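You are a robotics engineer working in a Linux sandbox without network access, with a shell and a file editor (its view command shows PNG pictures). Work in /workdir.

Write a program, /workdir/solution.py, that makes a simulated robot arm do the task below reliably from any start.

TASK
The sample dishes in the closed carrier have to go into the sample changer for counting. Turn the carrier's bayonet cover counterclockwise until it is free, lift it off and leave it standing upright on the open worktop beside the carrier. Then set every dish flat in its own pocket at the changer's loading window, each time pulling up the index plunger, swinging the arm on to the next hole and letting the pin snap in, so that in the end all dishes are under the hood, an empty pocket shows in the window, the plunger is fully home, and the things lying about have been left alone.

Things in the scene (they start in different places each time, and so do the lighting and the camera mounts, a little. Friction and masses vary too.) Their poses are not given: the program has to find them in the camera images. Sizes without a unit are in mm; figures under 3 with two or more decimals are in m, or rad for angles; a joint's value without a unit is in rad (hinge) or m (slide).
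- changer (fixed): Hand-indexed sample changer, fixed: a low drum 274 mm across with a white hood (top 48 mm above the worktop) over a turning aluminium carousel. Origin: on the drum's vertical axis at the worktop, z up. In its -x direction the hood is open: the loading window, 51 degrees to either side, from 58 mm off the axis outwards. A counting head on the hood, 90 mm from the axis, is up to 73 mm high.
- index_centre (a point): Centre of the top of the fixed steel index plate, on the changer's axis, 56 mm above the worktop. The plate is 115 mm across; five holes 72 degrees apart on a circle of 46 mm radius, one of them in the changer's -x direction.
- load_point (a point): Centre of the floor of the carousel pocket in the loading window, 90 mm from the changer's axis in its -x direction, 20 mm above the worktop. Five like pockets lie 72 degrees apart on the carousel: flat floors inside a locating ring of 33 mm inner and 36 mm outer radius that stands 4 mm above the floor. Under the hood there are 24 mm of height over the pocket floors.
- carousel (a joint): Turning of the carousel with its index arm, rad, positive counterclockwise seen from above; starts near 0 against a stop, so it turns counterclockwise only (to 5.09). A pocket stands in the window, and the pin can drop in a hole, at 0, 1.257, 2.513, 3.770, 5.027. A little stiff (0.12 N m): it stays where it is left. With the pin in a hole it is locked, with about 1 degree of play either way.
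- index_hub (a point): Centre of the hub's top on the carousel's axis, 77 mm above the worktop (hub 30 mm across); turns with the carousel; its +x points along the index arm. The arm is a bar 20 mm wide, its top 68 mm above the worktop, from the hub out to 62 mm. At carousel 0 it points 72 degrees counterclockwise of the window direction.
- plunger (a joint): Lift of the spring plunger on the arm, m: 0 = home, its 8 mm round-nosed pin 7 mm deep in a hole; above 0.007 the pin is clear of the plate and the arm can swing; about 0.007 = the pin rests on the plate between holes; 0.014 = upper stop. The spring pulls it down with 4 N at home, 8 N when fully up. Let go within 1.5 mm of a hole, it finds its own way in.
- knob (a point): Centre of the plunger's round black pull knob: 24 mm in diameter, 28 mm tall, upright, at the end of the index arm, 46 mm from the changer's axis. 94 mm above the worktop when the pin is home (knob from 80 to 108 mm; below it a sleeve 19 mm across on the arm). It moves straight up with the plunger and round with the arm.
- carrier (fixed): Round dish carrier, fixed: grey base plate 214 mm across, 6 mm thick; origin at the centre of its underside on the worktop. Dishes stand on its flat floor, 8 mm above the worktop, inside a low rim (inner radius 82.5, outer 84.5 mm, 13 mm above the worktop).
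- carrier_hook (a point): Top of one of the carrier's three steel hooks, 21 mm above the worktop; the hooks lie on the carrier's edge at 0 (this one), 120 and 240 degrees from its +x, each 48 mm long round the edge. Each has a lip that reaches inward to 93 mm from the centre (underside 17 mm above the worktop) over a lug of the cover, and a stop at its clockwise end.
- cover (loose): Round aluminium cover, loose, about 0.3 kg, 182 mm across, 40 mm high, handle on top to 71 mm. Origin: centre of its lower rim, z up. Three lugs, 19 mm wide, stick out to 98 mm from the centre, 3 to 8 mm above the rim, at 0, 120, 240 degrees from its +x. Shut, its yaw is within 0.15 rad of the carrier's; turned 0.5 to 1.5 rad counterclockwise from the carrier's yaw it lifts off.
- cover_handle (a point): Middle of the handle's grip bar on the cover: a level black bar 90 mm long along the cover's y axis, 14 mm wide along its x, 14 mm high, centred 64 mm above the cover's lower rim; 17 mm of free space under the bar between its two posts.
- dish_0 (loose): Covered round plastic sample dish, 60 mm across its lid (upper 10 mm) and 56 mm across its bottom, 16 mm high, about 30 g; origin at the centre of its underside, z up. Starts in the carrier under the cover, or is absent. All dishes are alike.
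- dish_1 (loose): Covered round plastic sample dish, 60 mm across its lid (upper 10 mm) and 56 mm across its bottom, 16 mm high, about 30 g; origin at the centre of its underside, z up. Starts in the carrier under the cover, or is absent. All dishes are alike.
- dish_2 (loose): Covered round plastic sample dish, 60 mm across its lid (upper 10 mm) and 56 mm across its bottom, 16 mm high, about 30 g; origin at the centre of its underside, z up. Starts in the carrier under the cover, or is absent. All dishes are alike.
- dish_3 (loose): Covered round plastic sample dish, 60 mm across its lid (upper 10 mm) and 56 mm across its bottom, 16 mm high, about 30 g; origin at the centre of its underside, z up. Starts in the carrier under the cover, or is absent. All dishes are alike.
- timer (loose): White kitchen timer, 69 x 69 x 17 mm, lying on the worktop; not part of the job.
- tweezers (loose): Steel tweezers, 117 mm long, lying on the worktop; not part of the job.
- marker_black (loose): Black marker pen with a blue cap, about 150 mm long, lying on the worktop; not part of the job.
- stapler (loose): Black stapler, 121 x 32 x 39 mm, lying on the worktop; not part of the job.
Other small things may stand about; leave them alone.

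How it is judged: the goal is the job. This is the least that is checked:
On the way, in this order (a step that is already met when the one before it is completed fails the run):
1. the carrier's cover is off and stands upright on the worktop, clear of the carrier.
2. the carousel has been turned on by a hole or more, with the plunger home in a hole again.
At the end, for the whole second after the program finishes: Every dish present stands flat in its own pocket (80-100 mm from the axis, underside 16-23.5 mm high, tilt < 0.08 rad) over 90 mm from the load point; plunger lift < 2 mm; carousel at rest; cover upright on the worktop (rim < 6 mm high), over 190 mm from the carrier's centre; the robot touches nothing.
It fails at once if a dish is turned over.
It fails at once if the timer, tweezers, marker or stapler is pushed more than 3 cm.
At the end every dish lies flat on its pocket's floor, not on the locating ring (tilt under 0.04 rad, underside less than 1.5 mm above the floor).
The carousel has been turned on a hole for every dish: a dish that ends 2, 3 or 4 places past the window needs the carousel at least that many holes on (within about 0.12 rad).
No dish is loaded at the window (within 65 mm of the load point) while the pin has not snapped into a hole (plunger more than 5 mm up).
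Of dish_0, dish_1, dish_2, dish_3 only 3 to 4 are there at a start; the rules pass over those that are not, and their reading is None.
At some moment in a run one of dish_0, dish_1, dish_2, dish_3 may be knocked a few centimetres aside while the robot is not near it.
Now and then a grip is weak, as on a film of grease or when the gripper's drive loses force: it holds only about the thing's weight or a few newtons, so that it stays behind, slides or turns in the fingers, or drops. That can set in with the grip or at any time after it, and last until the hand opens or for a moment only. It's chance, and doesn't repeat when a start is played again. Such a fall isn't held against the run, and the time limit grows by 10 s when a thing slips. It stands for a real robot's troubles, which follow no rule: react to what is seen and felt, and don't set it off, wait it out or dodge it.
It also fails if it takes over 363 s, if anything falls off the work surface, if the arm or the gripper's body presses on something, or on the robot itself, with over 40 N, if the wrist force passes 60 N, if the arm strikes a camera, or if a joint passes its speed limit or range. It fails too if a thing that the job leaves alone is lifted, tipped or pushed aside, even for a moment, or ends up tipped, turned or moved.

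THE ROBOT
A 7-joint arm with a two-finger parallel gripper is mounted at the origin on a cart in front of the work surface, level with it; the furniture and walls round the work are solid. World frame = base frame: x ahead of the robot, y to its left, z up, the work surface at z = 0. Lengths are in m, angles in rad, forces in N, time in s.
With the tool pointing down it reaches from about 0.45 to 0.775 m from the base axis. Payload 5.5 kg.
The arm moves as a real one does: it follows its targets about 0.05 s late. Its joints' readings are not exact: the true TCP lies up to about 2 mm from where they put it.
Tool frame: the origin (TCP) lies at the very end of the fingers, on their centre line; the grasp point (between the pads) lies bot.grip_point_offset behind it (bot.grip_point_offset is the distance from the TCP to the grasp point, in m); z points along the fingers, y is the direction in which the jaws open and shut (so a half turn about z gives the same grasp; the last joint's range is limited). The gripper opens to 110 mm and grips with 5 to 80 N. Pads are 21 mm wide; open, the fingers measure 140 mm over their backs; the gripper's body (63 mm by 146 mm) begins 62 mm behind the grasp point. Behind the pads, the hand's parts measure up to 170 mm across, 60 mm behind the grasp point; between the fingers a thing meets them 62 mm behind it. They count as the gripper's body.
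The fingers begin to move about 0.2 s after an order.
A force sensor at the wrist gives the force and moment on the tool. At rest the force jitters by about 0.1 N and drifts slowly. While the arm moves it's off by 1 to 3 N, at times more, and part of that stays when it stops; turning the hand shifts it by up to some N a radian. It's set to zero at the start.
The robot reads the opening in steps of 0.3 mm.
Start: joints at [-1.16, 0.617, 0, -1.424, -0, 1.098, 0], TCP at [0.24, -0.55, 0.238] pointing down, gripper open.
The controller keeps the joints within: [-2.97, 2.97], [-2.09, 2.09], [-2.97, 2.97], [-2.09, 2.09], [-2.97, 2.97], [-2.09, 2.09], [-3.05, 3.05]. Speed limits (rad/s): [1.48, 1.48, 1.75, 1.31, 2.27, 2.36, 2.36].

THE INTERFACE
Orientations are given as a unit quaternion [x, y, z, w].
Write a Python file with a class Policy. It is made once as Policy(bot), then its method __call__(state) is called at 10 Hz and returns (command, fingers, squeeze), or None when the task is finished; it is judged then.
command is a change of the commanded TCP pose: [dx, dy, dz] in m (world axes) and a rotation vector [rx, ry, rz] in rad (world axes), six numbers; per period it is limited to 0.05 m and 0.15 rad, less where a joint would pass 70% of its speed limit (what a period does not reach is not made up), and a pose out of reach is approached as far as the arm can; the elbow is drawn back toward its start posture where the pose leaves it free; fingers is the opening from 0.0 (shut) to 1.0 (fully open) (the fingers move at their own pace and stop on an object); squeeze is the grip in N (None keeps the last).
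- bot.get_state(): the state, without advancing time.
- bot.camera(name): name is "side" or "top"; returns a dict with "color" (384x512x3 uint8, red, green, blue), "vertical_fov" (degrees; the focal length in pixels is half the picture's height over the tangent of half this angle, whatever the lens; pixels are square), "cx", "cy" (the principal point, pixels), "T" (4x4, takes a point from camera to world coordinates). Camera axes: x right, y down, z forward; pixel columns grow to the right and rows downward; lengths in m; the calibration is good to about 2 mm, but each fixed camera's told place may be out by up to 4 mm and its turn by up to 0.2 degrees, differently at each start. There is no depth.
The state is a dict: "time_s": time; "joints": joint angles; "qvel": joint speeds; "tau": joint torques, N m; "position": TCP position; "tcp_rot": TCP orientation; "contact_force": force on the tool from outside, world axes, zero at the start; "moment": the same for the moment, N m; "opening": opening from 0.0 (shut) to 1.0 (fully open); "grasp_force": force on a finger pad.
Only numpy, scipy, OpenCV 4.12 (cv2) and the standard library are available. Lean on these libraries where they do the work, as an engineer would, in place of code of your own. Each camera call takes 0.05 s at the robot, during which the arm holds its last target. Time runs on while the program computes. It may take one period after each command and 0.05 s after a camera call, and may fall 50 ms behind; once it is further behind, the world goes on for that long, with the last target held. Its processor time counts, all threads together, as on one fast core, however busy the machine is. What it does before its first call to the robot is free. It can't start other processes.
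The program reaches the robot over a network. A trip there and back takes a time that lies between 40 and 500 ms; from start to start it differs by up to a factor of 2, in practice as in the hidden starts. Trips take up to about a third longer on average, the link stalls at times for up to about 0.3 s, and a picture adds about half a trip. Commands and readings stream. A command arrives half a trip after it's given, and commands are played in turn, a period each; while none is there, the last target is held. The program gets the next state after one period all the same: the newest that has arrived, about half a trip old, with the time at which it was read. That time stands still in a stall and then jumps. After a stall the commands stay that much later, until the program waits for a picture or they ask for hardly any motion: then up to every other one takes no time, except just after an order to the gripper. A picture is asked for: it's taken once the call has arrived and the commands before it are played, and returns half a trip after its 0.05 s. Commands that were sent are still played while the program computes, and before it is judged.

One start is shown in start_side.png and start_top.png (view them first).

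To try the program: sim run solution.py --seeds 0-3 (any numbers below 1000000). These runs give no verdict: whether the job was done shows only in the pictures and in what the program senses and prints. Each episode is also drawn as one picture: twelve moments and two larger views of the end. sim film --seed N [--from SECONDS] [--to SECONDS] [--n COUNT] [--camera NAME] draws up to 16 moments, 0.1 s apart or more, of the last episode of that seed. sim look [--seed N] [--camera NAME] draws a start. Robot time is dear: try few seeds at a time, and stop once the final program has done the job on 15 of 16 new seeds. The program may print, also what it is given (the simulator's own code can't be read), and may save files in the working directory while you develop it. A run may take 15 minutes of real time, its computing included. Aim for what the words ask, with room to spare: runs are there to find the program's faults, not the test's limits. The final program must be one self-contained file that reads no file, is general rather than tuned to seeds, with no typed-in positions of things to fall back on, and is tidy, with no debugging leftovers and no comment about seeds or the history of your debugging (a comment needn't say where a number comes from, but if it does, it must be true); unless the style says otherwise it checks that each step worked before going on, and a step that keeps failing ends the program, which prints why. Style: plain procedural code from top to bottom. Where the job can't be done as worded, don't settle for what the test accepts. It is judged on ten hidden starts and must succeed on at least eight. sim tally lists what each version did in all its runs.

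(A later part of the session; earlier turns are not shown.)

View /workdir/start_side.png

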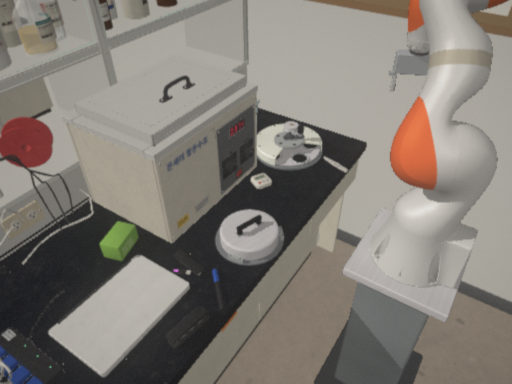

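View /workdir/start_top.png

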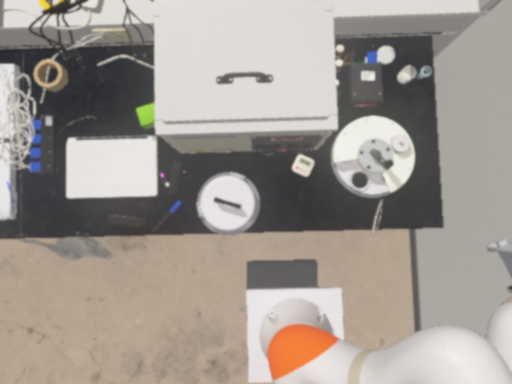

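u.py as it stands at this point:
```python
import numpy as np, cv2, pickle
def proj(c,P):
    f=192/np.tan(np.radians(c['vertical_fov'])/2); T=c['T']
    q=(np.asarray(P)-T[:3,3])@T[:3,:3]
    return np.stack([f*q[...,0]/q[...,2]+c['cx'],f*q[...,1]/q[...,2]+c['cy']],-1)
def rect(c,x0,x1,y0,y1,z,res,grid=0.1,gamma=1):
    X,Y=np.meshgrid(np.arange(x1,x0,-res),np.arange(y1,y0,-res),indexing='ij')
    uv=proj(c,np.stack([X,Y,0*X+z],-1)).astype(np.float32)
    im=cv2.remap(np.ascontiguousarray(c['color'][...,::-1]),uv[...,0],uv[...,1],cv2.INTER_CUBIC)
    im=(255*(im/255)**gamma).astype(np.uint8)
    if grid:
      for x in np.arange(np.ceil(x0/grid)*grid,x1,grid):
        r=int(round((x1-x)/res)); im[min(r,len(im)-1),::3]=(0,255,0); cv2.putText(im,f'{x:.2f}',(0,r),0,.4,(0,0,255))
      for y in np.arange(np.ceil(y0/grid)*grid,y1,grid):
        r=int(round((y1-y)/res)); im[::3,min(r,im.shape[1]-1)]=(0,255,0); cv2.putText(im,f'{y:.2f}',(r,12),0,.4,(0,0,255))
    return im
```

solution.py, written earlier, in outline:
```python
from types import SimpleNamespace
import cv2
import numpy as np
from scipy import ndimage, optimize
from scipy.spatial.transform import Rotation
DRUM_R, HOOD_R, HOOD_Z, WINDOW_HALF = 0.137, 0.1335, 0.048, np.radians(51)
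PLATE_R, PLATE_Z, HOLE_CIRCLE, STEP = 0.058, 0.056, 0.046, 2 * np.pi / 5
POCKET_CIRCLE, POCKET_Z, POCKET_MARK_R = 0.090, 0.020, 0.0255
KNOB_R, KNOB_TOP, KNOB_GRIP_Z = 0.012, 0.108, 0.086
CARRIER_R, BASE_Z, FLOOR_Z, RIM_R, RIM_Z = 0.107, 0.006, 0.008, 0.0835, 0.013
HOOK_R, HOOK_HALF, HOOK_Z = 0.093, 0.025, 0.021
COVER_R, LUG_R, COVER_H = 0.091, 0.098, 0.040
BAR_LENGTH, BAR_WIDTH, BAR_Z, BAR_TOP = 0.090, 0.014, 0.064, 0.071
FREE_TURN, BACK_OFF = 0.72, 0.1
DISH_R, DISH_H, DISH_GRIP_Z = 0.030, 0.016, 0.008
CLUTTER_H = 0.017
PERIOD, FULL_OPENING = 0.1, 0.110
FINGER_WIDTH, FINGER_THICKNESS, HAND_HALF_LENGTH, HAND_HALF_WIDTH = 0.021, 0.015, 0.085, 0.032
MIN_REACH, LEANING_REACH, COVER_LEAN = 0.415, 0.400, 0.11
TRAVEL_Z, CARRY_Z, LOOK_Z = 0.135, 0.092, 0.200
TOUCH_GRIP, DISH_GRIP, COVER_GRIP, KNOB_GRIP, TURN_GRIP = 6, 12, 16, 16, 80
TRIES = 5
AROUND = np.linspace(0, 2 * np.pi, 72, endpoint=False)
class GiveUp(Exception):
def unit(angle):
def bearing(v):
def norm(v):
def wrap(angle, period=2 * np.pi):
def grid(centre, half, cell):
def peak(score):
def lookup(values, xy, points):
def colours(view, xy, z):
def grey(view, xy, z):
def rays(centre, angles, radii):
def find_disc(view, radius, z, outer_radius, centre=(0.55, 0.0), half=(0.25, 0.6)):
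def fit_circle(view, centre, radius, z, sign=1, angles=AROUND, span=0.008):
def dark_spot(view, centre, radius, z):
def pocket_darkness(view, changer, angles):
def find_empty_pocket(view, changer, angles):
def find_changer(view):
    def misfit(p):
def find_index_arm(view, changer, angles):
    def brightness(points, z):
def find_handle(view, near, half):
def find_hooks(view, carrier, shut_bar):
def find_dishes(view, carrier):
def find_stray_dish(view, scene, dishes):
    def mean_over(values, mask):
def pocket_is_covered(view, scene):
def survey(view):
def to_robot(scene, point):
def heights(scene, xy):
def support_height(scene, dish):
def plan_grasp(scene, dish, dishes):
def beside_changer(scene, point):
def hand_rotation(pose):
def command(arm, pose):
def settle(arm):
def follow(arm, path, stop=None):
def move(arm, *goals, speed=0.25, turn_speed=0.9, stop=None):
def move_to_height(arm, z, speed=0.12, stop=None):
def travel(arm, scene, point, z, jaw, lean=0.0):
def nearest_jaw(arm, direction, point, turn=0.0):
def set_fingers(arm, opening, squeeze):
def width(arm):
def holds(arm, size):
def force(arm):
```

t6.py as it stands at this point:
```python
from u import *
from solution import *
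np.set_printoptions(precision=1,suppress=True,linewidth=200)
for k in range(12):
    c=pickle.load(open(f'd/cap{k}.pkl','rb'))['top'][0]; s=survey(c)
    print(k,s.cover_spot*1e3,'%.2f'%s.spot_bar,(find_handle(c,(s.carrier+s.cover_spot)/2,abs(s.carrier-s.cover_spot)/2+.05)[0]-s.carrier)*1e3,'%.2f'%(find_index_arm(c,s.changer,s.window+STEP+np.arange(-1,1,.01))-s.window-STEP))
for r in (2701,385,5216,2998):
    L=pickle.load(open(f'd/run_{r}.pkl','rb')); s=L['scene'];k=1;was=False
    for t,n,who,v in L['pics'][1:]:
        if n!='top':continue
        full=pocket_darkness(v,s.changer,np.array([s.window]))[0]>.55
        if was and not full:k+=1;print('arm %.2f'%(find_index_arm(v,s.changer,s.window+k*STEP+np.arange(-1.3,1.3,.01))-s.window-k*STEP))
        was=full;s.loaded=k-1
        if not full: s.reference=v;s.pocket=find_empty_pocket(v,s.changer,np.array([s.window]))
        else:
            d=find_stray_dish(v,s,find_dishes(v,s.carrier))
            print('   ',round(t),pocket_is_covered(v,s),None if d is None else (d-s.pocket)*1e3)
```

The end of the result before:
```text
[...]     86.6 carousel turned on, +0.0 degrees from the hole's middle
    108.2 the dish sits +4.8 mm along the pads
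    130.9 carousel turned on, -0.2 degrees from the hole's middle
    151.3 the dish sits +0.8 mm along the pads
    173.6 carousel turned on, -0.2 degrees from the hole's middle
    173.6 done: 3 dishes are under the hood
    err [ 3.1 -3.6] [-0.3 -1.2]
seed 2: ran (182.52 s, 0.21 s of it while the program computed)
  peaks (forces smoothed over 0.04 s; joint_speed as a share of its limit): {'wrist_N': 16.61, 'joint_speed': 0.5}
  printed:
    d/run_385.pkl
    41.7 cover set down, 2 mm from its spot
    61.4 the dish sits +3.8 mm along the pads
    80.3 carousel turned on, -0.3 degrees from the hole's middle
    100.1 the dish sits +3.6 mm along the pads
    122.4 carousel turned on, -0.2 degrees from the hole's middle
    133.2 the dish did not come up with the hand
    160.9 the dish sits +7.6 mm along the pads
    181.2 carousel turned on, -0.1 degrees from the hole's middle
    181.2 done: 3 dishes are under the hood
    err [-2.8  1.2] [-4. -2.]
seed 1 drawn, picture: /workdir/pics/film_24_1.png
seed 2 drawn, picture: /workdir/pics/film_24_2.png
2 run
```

```bash
cd /workdir; awk '$1>130.5 && $1<134 || $1>153 && $1<165 && NR%2' d/run_385.txt | cut -c1-190| sed 's/  */ /g; s/load_dishes//'; cat > v2.py <<'E'
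import sys
from u import *
from solution import *
rows=[]
for r in sys.argv[1:]:
    L=pickle.load(open(f'd/run_{r}.pkl','rb')); s=L['scene'];T=[]
    for t,n,who,v in L['pics']:
        if n!='top':continue
        if pocket_darkness(v,s.changer,np.array([s.window]))[0]>.55:
            a=colours(v,grid(p,.06,.0004),.036)[::-1,::-1,::-1]; a=np.ascontiguousarray(((a-130)*2).clip(0,255).astype(np.uint8))
            cv2.drawMarker(a,(150,150),(0,0,255),0,8)
            for q in AROUND[::4]: cv2.circle(a,tuple((150+75*unit(q)).astype(int).tolist()),1,(0,0,255))
            cv2.putText(a,'%s %.1f'%(r,t),(5,20),0,.6,(0,0,255));T.append(a)
        else: p=find_empty_pocket(v,s.changer,np.array([s.window]))
    rows.append(np.hstack((T+[0*T[0]]*5)[:5]))
cv2.imwrite('d/m2.png',np.vstack(rows))
E
python3 v2.py 5199 385
```

View /workdir/d/m2.png

```text
130.55 p 443.47 243.89 20.92 cmd 443.50 243.95 19.85 j 0.00 F -0.15 0.21 0.21 Mz 0.00 o 84.0 g 0.0 q4 -1.80 q7 2.04 /pick_dish/feel_down/move_to_height/move
130.65 p 443.47 243.89 20.64 cmd 443.50 243.95 19.58 j 0.00 F 0.12 -0.18 0.04 Mz 0.00 o 84.0 g 0.0 q4 -1.80 q7 2.04 /pick_dish/feel_down/move_to_height/move
130.75 p 443.47 243.90 20.36 cmd 443.50 243.95 19.30 j 0.00 F -0.01 0.02 -0.01 Mz 0.00 o 84.0 g 0.0 q4 -1.80 q7 2.04 /pick_dish/feel_down/move_to_height/move
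130.85 p 443.46 243.89 20.09 cmd 443.50 243.95 19.03 j 0.00 F -0.11 0.01 0.10 Mz 0.01 o 84.0 g 0.0 q4 -1.80 q7 2.04 /pick_dish/feel_down/move_to_height/move
130.95 p 443.47 243.90 19.82 cmd 443.50 243.95 18.75 j 0.00 F 0.09 0.05 0.08 Mz 0.00 o 84.0 g 0.0 q4 -1.80 q7 2.04 /pick_dish/feel_down/move_to_height/move
131.05 p 443.46 243.89 19.54 cmd 443.50 243.95 18.48 j 0.00 F -0.10 -0.03 0.20 Mz 0.01 o 84.0 g 0.0 q4 -1.80 q7 2.05 /pick_dish/feel_down/move_to_height/move
131.16 p 443.47 243.89 19.25 cmd 443.50 243.95 18.20 j 0.00 F 0.28 -0.08 0.04 Mz -0.00 o 84.0 g 0.0 q4 -1.80 q7 2.05 /pick_dish/feel_down/move_to_height/move
131.25 p 443.47 243.89 18.99 cmd 443.50 243.95 17.93 j 0.00 F -0.33 -0.11 0.15 Mz -0.01 o 84.0 g 0.0 q4 -1.80 q7 2.05 /pick_dish/feel_down/move_to_height/move
131.35 p 443.46 243.90 18.71 cmd 443.50 243.95 17.65 j 0.00 F 0.05 -0.12 0.21 Mz -0.00 o 84.0 g 0.0 q4 -1.80 q7 2.05 /pick_dish/feel_down/move_to_height/move
131.45 p 443.46 243.90 18.44 cmd 443.50 243.95 17.38 j 0.00 F -0.20 -0.19 0.20 Mz -0.00 o 84.0 g 0.0 q4 -1.80 q7 2.05 /pick_dish/feel_down/move_to_height/move
131.55 p 443.47 243.89 18.16 cmd 443.50 243.95 17.10 j 0.00 F 0.09 0.06 0.32 Mz -0.00 o 84.0 g 0.0 q4 -1.80 q7 2.05 /pick_dish/feel_down/move_to_height/move
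131.65 p 443.46 243.90 17.90 cmd 443.50 243.95 16.83 j 0.00 F -0.02 0.03 0.07 Mz 0.00 o 84.0 g 0.0 q4 -1.80 q7 2.05 /pick_dish/feel_down/move_to_height/move
131.76 p 443.47 243.90 17.60 cmd 443.50 243.95 16.55 j 0.00 F -0.06 -0.29 0.19 Mz 0.01 o 84.0 g 0.0 q4 -1.80 q7 2.05 /pick_dish/feel_down/move_to_height/move
131.86 p 443.47 243.90 17.33 cmd 443.50 243.95 16.33 j 0.00 F -0.02 0.09 -0.11 Mz -0.00 o 84.0 g 0.0 q4 -1.80 q7 2.05 /pick_dish/feel_down/move_to_height/move
131.95 p 443.47 243.89 17.06 cmd 443.50 243.95 16.17 j 0.00 F -0.09 -0.32 0.19 Mz 0.00 o 84.0 g 0.0 q4 -1.80 q7 2.05 /pick_dish/feel_down/move_to_height/move
132.06 p 443.47 243.88 16.77 cmd 443.50 243.95 16.06 j 0.00 F 0.08 -0.09 0.02 Mz -0.00 o 84.0 g 0.0 q4 -1.80 q7 2.05 /pick_dish/feel_down/move_to_height/move
132.15 p 443.46 243.90 16.53 cmd 443.50 243.95 16.00 j 0.00 F 0.15 -0.00 -0.25 Mz 0.00 o 84.0 g 0.0 q4 -1.80 q7 2.05 /pick_dish/feel_down/move_to_height/move
132.25 p 443.46 243.89 16.32 cmd 443.50 243.95 16.00 j 0.00 F 0.00 -0.03 -0.04 Mz -0.00 o 84.0 g 0.0 q4 -1.80 q7 2.05 /pick_dish/set_fingers
132.35 p 443.47 243.89 16.16 cmd 443.50 243.95 16.00 j 0.00 F 0.06 -0.18 -0.16 Mz -0.01 o 84.0 g 0.0 q4 -1.80 q7 2.06 /pick_dish/set_fingers
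132.45 p 443.47 243.89 16.06 cmd 443.50 243.95 16.00 j 0.00 F -0.03 0.01 0.11 Mz -0.00 o 84.0 g 0.0 q4 -1.80 q7 2.06 /pick_dish/set_fingers
132.55 p 443.46 243.88 16.01 cmd 443.50 243.95 16.00 j 0.00 F -0.07 -0.00 0.09 Mz 0.00 o 84.0 g 0.0 q4 -1.80 q7 2.06 /pick_dish/set_fingers
132.65 p 443.46 243.89 16.03 cmd 443.50 243.95 16.00 j 0.00 F -0.16 -0.09 0.17 Mz -0.01 o 84.0 g 0.0 q4 -1.80 q7 2.06 /pick_dish/set_fingers/settle
133.09 p 443.46 243.88 16.02 cmd 443.50 243.95 16.00 j 0.00 F -0.06 -0.07 0.05 Mz -0.00 o 59.1 g 1.8 q4 -1.80 q7 2.06 /pick_dish/set_fingers/settle
133.19 p 443.46 243.88 16.01 cmd 443.50 243.95 16.00 j 0.00 F -0.16 -0.05 0.10 Mz 0.00 o 59.1 g 1.7 q4 -1.80 q7 2.06 /pick_dish/set_fingers
133.29 p 443.44 243.91 16.01 cmd 443.50 243.95 16.00 j 0.00 F -0.17 0.15 0.18 Mz -0.00 o 59.1 g 1.7 q4 -1.80 q7 2.06 /pick_dish/set_fingers
133.39 p 443.46 243.91 16.02 cmd 443.50 243.95 16.00 j 0.00 F -0.22 0.11 0.14 Mz -0.00 o 59.1 g 1.7 q4 -1.80 q7 2.06 /pick_dish/set_fingers
133.49 p 443.47 243.89 16.02 cmd 443.50 243.95 16.00 j 0.00 F -0.23 0.01 -0.00 Mz 0.00 o 59.1 g 1.7 q4 -1.80 q7 2.06 /pick_dish/set_fingers
133.60 p 443.46 243.89 16.02 cmd 443.50 243.95 16.00 j 0.00 F -0.09 -0.08 0.04 Mz -0.00 o 74.5 g 0.0 q4 -1.80 q7 2.06 /pick_dish/set_fingers/settle
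133.94 p 443.48 243.90 16.02 cmd 443.50 243.95 16.00 j 0.00 F -0.16 -0.16 -0.03 Mz -0.01 o 84.0 g 0.0 q4 -1.80 q7 2.06 /pick_dish/set_fingers/settle
153.04 p 472.79 -66.85 91.99 cmd 479.03 -135.33 92.00 j 1.18 F 0.58 1.78 -0.43 Mz -0.00 o 58.5 g 12.0 q4 -1.90 q7 0.64 /place_dish/travel/move
153.24 p 477.15 -114.21 92.00 cmd 482.03 -180.81 92.00 j 1.31 F 0.89 -0.31 1.26 Mz -0.01 o 58.5 g 12.0 q4 -1.86 q7 0.42 /place_dish/travel/move
153.44 p 481.28 -161.40 92.00 cmd 480.55 -215.78 92.00 j 1.39 F 0.88 -0.82 -0.71 Mz 0.00 o 58.5 g 12.0 q4 -1.81 q7 0.20 /place_dish/travel/move
153.64 p 481.36 -202.32 91.97 cmd 477.33 -231.78 92.00 j 1.40 F 1.04 -0.18 -0.26 Mz -0.00 o 58.5 g 12.0 q4 -1.76 q7 0.03 /place_dish/travel/move
153.84 p 478.85 -226.84 91.97 cmd 476.41 -234.60 91.20 j 1.40 F 0.35 -1.16 0.19 Mz 0.01 o 58.5 g 12.0 q4 -1.74 q7 -0.07 /place_dish/move_to_height/move
154.04 p 476.36 -234.65 91.86 cmd 476.41 -234.60 87.20 j 1.40 F -0.21 -0.91 -0.20 Mz 0.01 o 58.5 g 12.0 q4 -1.73 q7 -0.10 /place_dish/move_to_height/move
154.24 p 476.39 -234.66 89.32 cmd 476.41 -234.60 80.00 j 1.40 F 0.23 -0.10 0.30 Mz 0.01 o 58.5 g 12.0 q4 -1.73 q7 -0.11 /place_dish/move_to_height/move
154.44 p 476.38 -234.64 83.54 cmd 476.41 -234.60 72.00 j 1.40 F -0.34 0.61 -0.15 Mz -0.00 o 58.5 g 12.0 q4 -1.73 q7 -0.12 /place_dish/move_to_height/move
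154.64 p 476.35 -234.65 75.56 cmd 476.41 -234.60 64.00 j 1.40 F 0.21 0.32 -0.23 Mz -0.00 o 58.5 g 12.0 q4 -1.73 q7 -0.13 /place_dish/move_to_height/move
154.85 p 476.36 -234.63 67.22 cmd 476.41 -234.60 56.00 j 1.40 F -0.11 -0.33 -0.57 Mz 0.00 o 58.5 g 12.0 q4 -1.73 q7 -0.14 /place_dish/move_to_height/move
155.04 p 476.35 -234.66 59.55 cmd 476.41 -234.60 50.40 j 1.40 F 0.34 -0.11 -0.14 Mz -0.00 o 58.5 g 12.0 q4 -1.73 q7 -0.14 /place_dish/move_to_height/move
155.25 p 476.33 -234.62 52.31 cmd 476.41 -234.60 48.00 j 1.40 F -0.18 0.21 -0.72 Mz -0.00 o 58.5 g 12.0 q4 -1.73 q7 -0.15 /place_dish/move_to_height/move
155.44 p 476.33 -234.63 48.70 cmd 478.38 -234.93 48.00 j 1.40 F -0.16 0.39 -0.35 Mz -0.00 o 58.5 g 12.0 q4 -1.73 q7 -0.16 /place_dish/settle
155.90 p 478.32 -235.03 47.99 cmd 479.86 -235.18 48.00 j 1.40 F 0.05 0.13 -0.46 Mz 0.01 o 58.5 g 12.0 q4 -1.72 q7 -0.17 /place_dish
156.36 p 479.81 -235.23 47.99 cmd 479.86 -235.18 48.00 j 1.40 F -0.15 0.34 -0.35 Mz 0.00 o 58.5 g 12.0 q4 -1.72 q7 -0.18 /place_dish/settle
156.55 p 479.80 -235.23 47.99 cmd 481.34 -235.43 48.00 j 1.40 F -0.06 0.27 -0.30 Mz 0.01 o 58.5 g 12.0 q4 -1.72 q7 -0.18 /place_dish/settle
157.02 p 481.27 -235.53 47.98 cmd 482.82 -235.68 48.00 j 1.40 F -0.10 0.36 -0.25 Mz 0.00 o 58.5 g 12.0 q4 -1.72 q7 -0.19 /place_dish
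157.47 p 482.76 -235.71 47.98 cmd 482.82 -235.68 48.00 j 1.40 F -0.11 0.31 -0.35 Mz 0.00 o 58.5 g 12.0 q4 -1.71 q7 -0.20 /place_dish/settle
157.67 p 482.75 -235.72 47.98 cmd 484.30 -235.93 48.00 j 1.40 F 0.08 0.26 -0.29 Mz 0.00 o 58.5 g 12.0 q4 -1.71 q7 -0.20 /place_dish/settle
158.12 p 484.24 -236.03 48.00 cmd 485.78 -236.18 48.00 j 1.40 F -0.00 0.29 -0.27 Mz 0.01 o 58.5 g 12.0 q4 -1.71 q7 -0.21 /place_dish
158.56 p 485.73 -236.21 47.99 cmd 485.78 -236.18 48.00 j 1.40 F -0.19 0.20 -0.38 Mz 0.00 o 58.5 g 12.0 q4 -1.70 q7 -0.21 /place_dish/settle
158.76 p 485.73 -236.22 47.99 cmd 487.26 -236.43 48.00 j 1.40 F -0.09 0.18 -0.39 Mz 0.01 o 58.5 g 12.0 q4 -1.70 q7 -0.22 /place_dish/settle
159.21 p 487.18 -236.52 47.99 cmd 488.74 -236.68 48.00 j 1.40 F 0.06 0.19 -0.34 Mz 0.01 o 58.5 g 12.0 q4 -1.70 q7 -0.22 /place_dish
159.68 p 488.69 -236.70 47.98 cmd 488.74 -236.68 48.00 j 1.40 F -0.17 0.15 -0.22 Mz -0.00 o 58.5 g 12.0 q4 -1.69 q7 -0.23 /place_dish/settle
159.88 p 488.69 -236.73 48.00 cmd 490.22 -236.93 48.00 j 1.40 F -0.07 0.15 -0.34 Mz -0.00 o 58.5 g 12.0 q4 -1.69 q7 -0.23 /place_dish/settle
160.32 p 490.11 -236.99 47.97 cmd 491.70 -237.18 48.00 j 1.40 F -0.39 0.27 -0.28 Mz 0.01 o 58.5 g 12.0 q4 -1.69 q7 -0.23 /place_dish
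160.78 p 490.81 -237.05 47.75 cmd 491.70 -237.18 48.00 j 1.40 F -8.49 1.48 -0.06 Mz 0.01 o 58.5 g 12.0 q4 -1.68 q7 -0.24 /place_dish/settle
160.97 p 490.81 -237.07 47.74 cmd 490.15 -236.92 48.00 j 1.40 F -8.47 1.38 -0.09 Mz 0.01 o 58.5 g 12.0 q4 -1.68 q7 -0.24 /place_dish/shift_to/move
161.18 p 490.42 -237.01 47.86 cmd 488.61 -236.66 48.00 j 1.40 F -2.01 0.47 -0.14 Mz -0.00 o 58.5 g 12.0 q4 -1.69 q7 -0.24 /place_dish/shift_to/move
161.38 p 489.23 -236.82 47.99 cmd 487.83 -236.53 47.51 j 1.40 F -0.09 0.36 -0.27 Mz -0.00 o 58.5 g 12.0 q4 -1.69 q7 -0.24 /place_dish/move_to_height/move
161.57 p 487.79 -236.58 47.91 cmd 487.83 -236.53 45.09 j 1.40 F -0.07 0.21 -0.02 Mz 0.00 o 58.5 g 12.0 q4 -1.70 q7 -0.25 /place_dish/move_to_height/move
161.78 p 487.79 -236.58 46.37 cmd 487.83 -236.53 40.71 j 1.40 F -0.10 0.33 -0.03 Mz -0.00 o 58.5 g 12.0 q4 -1.69 q7 -0.25 /place_dish/move_to_height/move
161.97 p 487.81 -236.58 42.87 cmd 487.83 -236.53 35.86 j 1.40 F 0.08 0.17 0.17 Mz 0.00 o 58.5 g 12.0 q4 -1.69 q7 -0.25 /place_dish/move_to_height/move
162.18 p 487.78 -236.57 37.81 cmd 487.83 -236.53 32.46 j 1.40 F 0.04 0.32 -0.42 Mz 0.00 o 58.5 g 12.0 q4 -1.69 q7 -0.25 /place_dish/move_to_height/move
162.38 p 487.76 -236.57 33.75 cmd 487.83 -236.53 31.00 j 1.40 F 0.16 0.22 -0.46 Mz 0.00 o 58.5 g 12.0 q4 -1.69 q7 -0.26 /place_dish/move_to_height/move
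162.57 p 487.75 -236.56 31.42 cmd 487.83 -236.53 30.55 j 1.40 F -0.10 0.12 -0.36 Mz -0.00 o 58.5 g 12.0 q4 -1.69 q7 -0.26 /place_dish/move_to_height/move
162.78 p 487.77 -236.56 30.79 cmd 487.83 -236.53 29.50 j 1.40 F -0.11 0.23 -0.25 Mz 0.01 o 58.5 g 12.0 q4 -1.69 q7 -0.26 /place_dish/move_to_height/move
162.97 p 487.77 -236.57 30.02 cmd 487.83 -236.53 28.45 j 1.40 F -0.02 0.19 -0.27 Mz -0.00 o 58.5 g 12.0 q4 -1.69 q7 -0.26 /place_dish/move_to_height/move
163.18 p 487.77 -236.57 28.80 cmd 487.83 -236.53 28.00 j 1.40 F 0.21 0.28 -0.19 Mz -0.00 o 58.5 g 12.0 q4 -1.69 q7 -0.26 /place_dish/move_to_height/move
163.63 p 487.77 -236.60 28.01 cmd 487.83 -236.53 28.00 j 1.40 F -0.21 0.18 0.87 Mz 0.00 o 58.5 g 12.0 q4 -1.69 q7 -0.26 /place_dish/settle
163.84 p 487.80 -236.58 28.02 cmd 487.83 -236.53 28.00 j 1.40 F 0.06 0.16 0.79 Mz 0.00 o 58.5 g 12.0 q4 -1.69 q7 -0.27 /place_dish/set_fingers
164.03 p 487.79 -236.58 28.01 cmd 487.83 -236.53 28.00 j 1.40 F -0.01 0.29 0.65 Mz 0.00 o 58.5 g 12.0 q4 -1.69 q7 -0.27 /place_dish/set_fingers
164.49 p 487.78 -236.58 28.00 cmd 487.83 -236.53 28.00 j 1.40 F -0.15 0.44 0.13 Mz 0.01 o 76.0 g 0.0 q4 -1.69 q7 -0.27 /place_dish/set_fingers/settle
164.69 p 487.78 -236.58 28.00 cmd 487.83 -236.53 35.13 j 1.40 F -0.03 0.24 0.12 Mz -0.00 o 76.0 g 0.0 q4 -1.69 q7 -0.27 /look/move_to_height/move
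164.89 p 487.72 -236.53 30.92 cmd 487.83 -236.53 51.78 j 1.40 F -0.04 0.18 -0.88 Mz 0.00 o 76.0 g 0.0 q4 -1.69 q7 -0.27 /look/move_to_height/move
```

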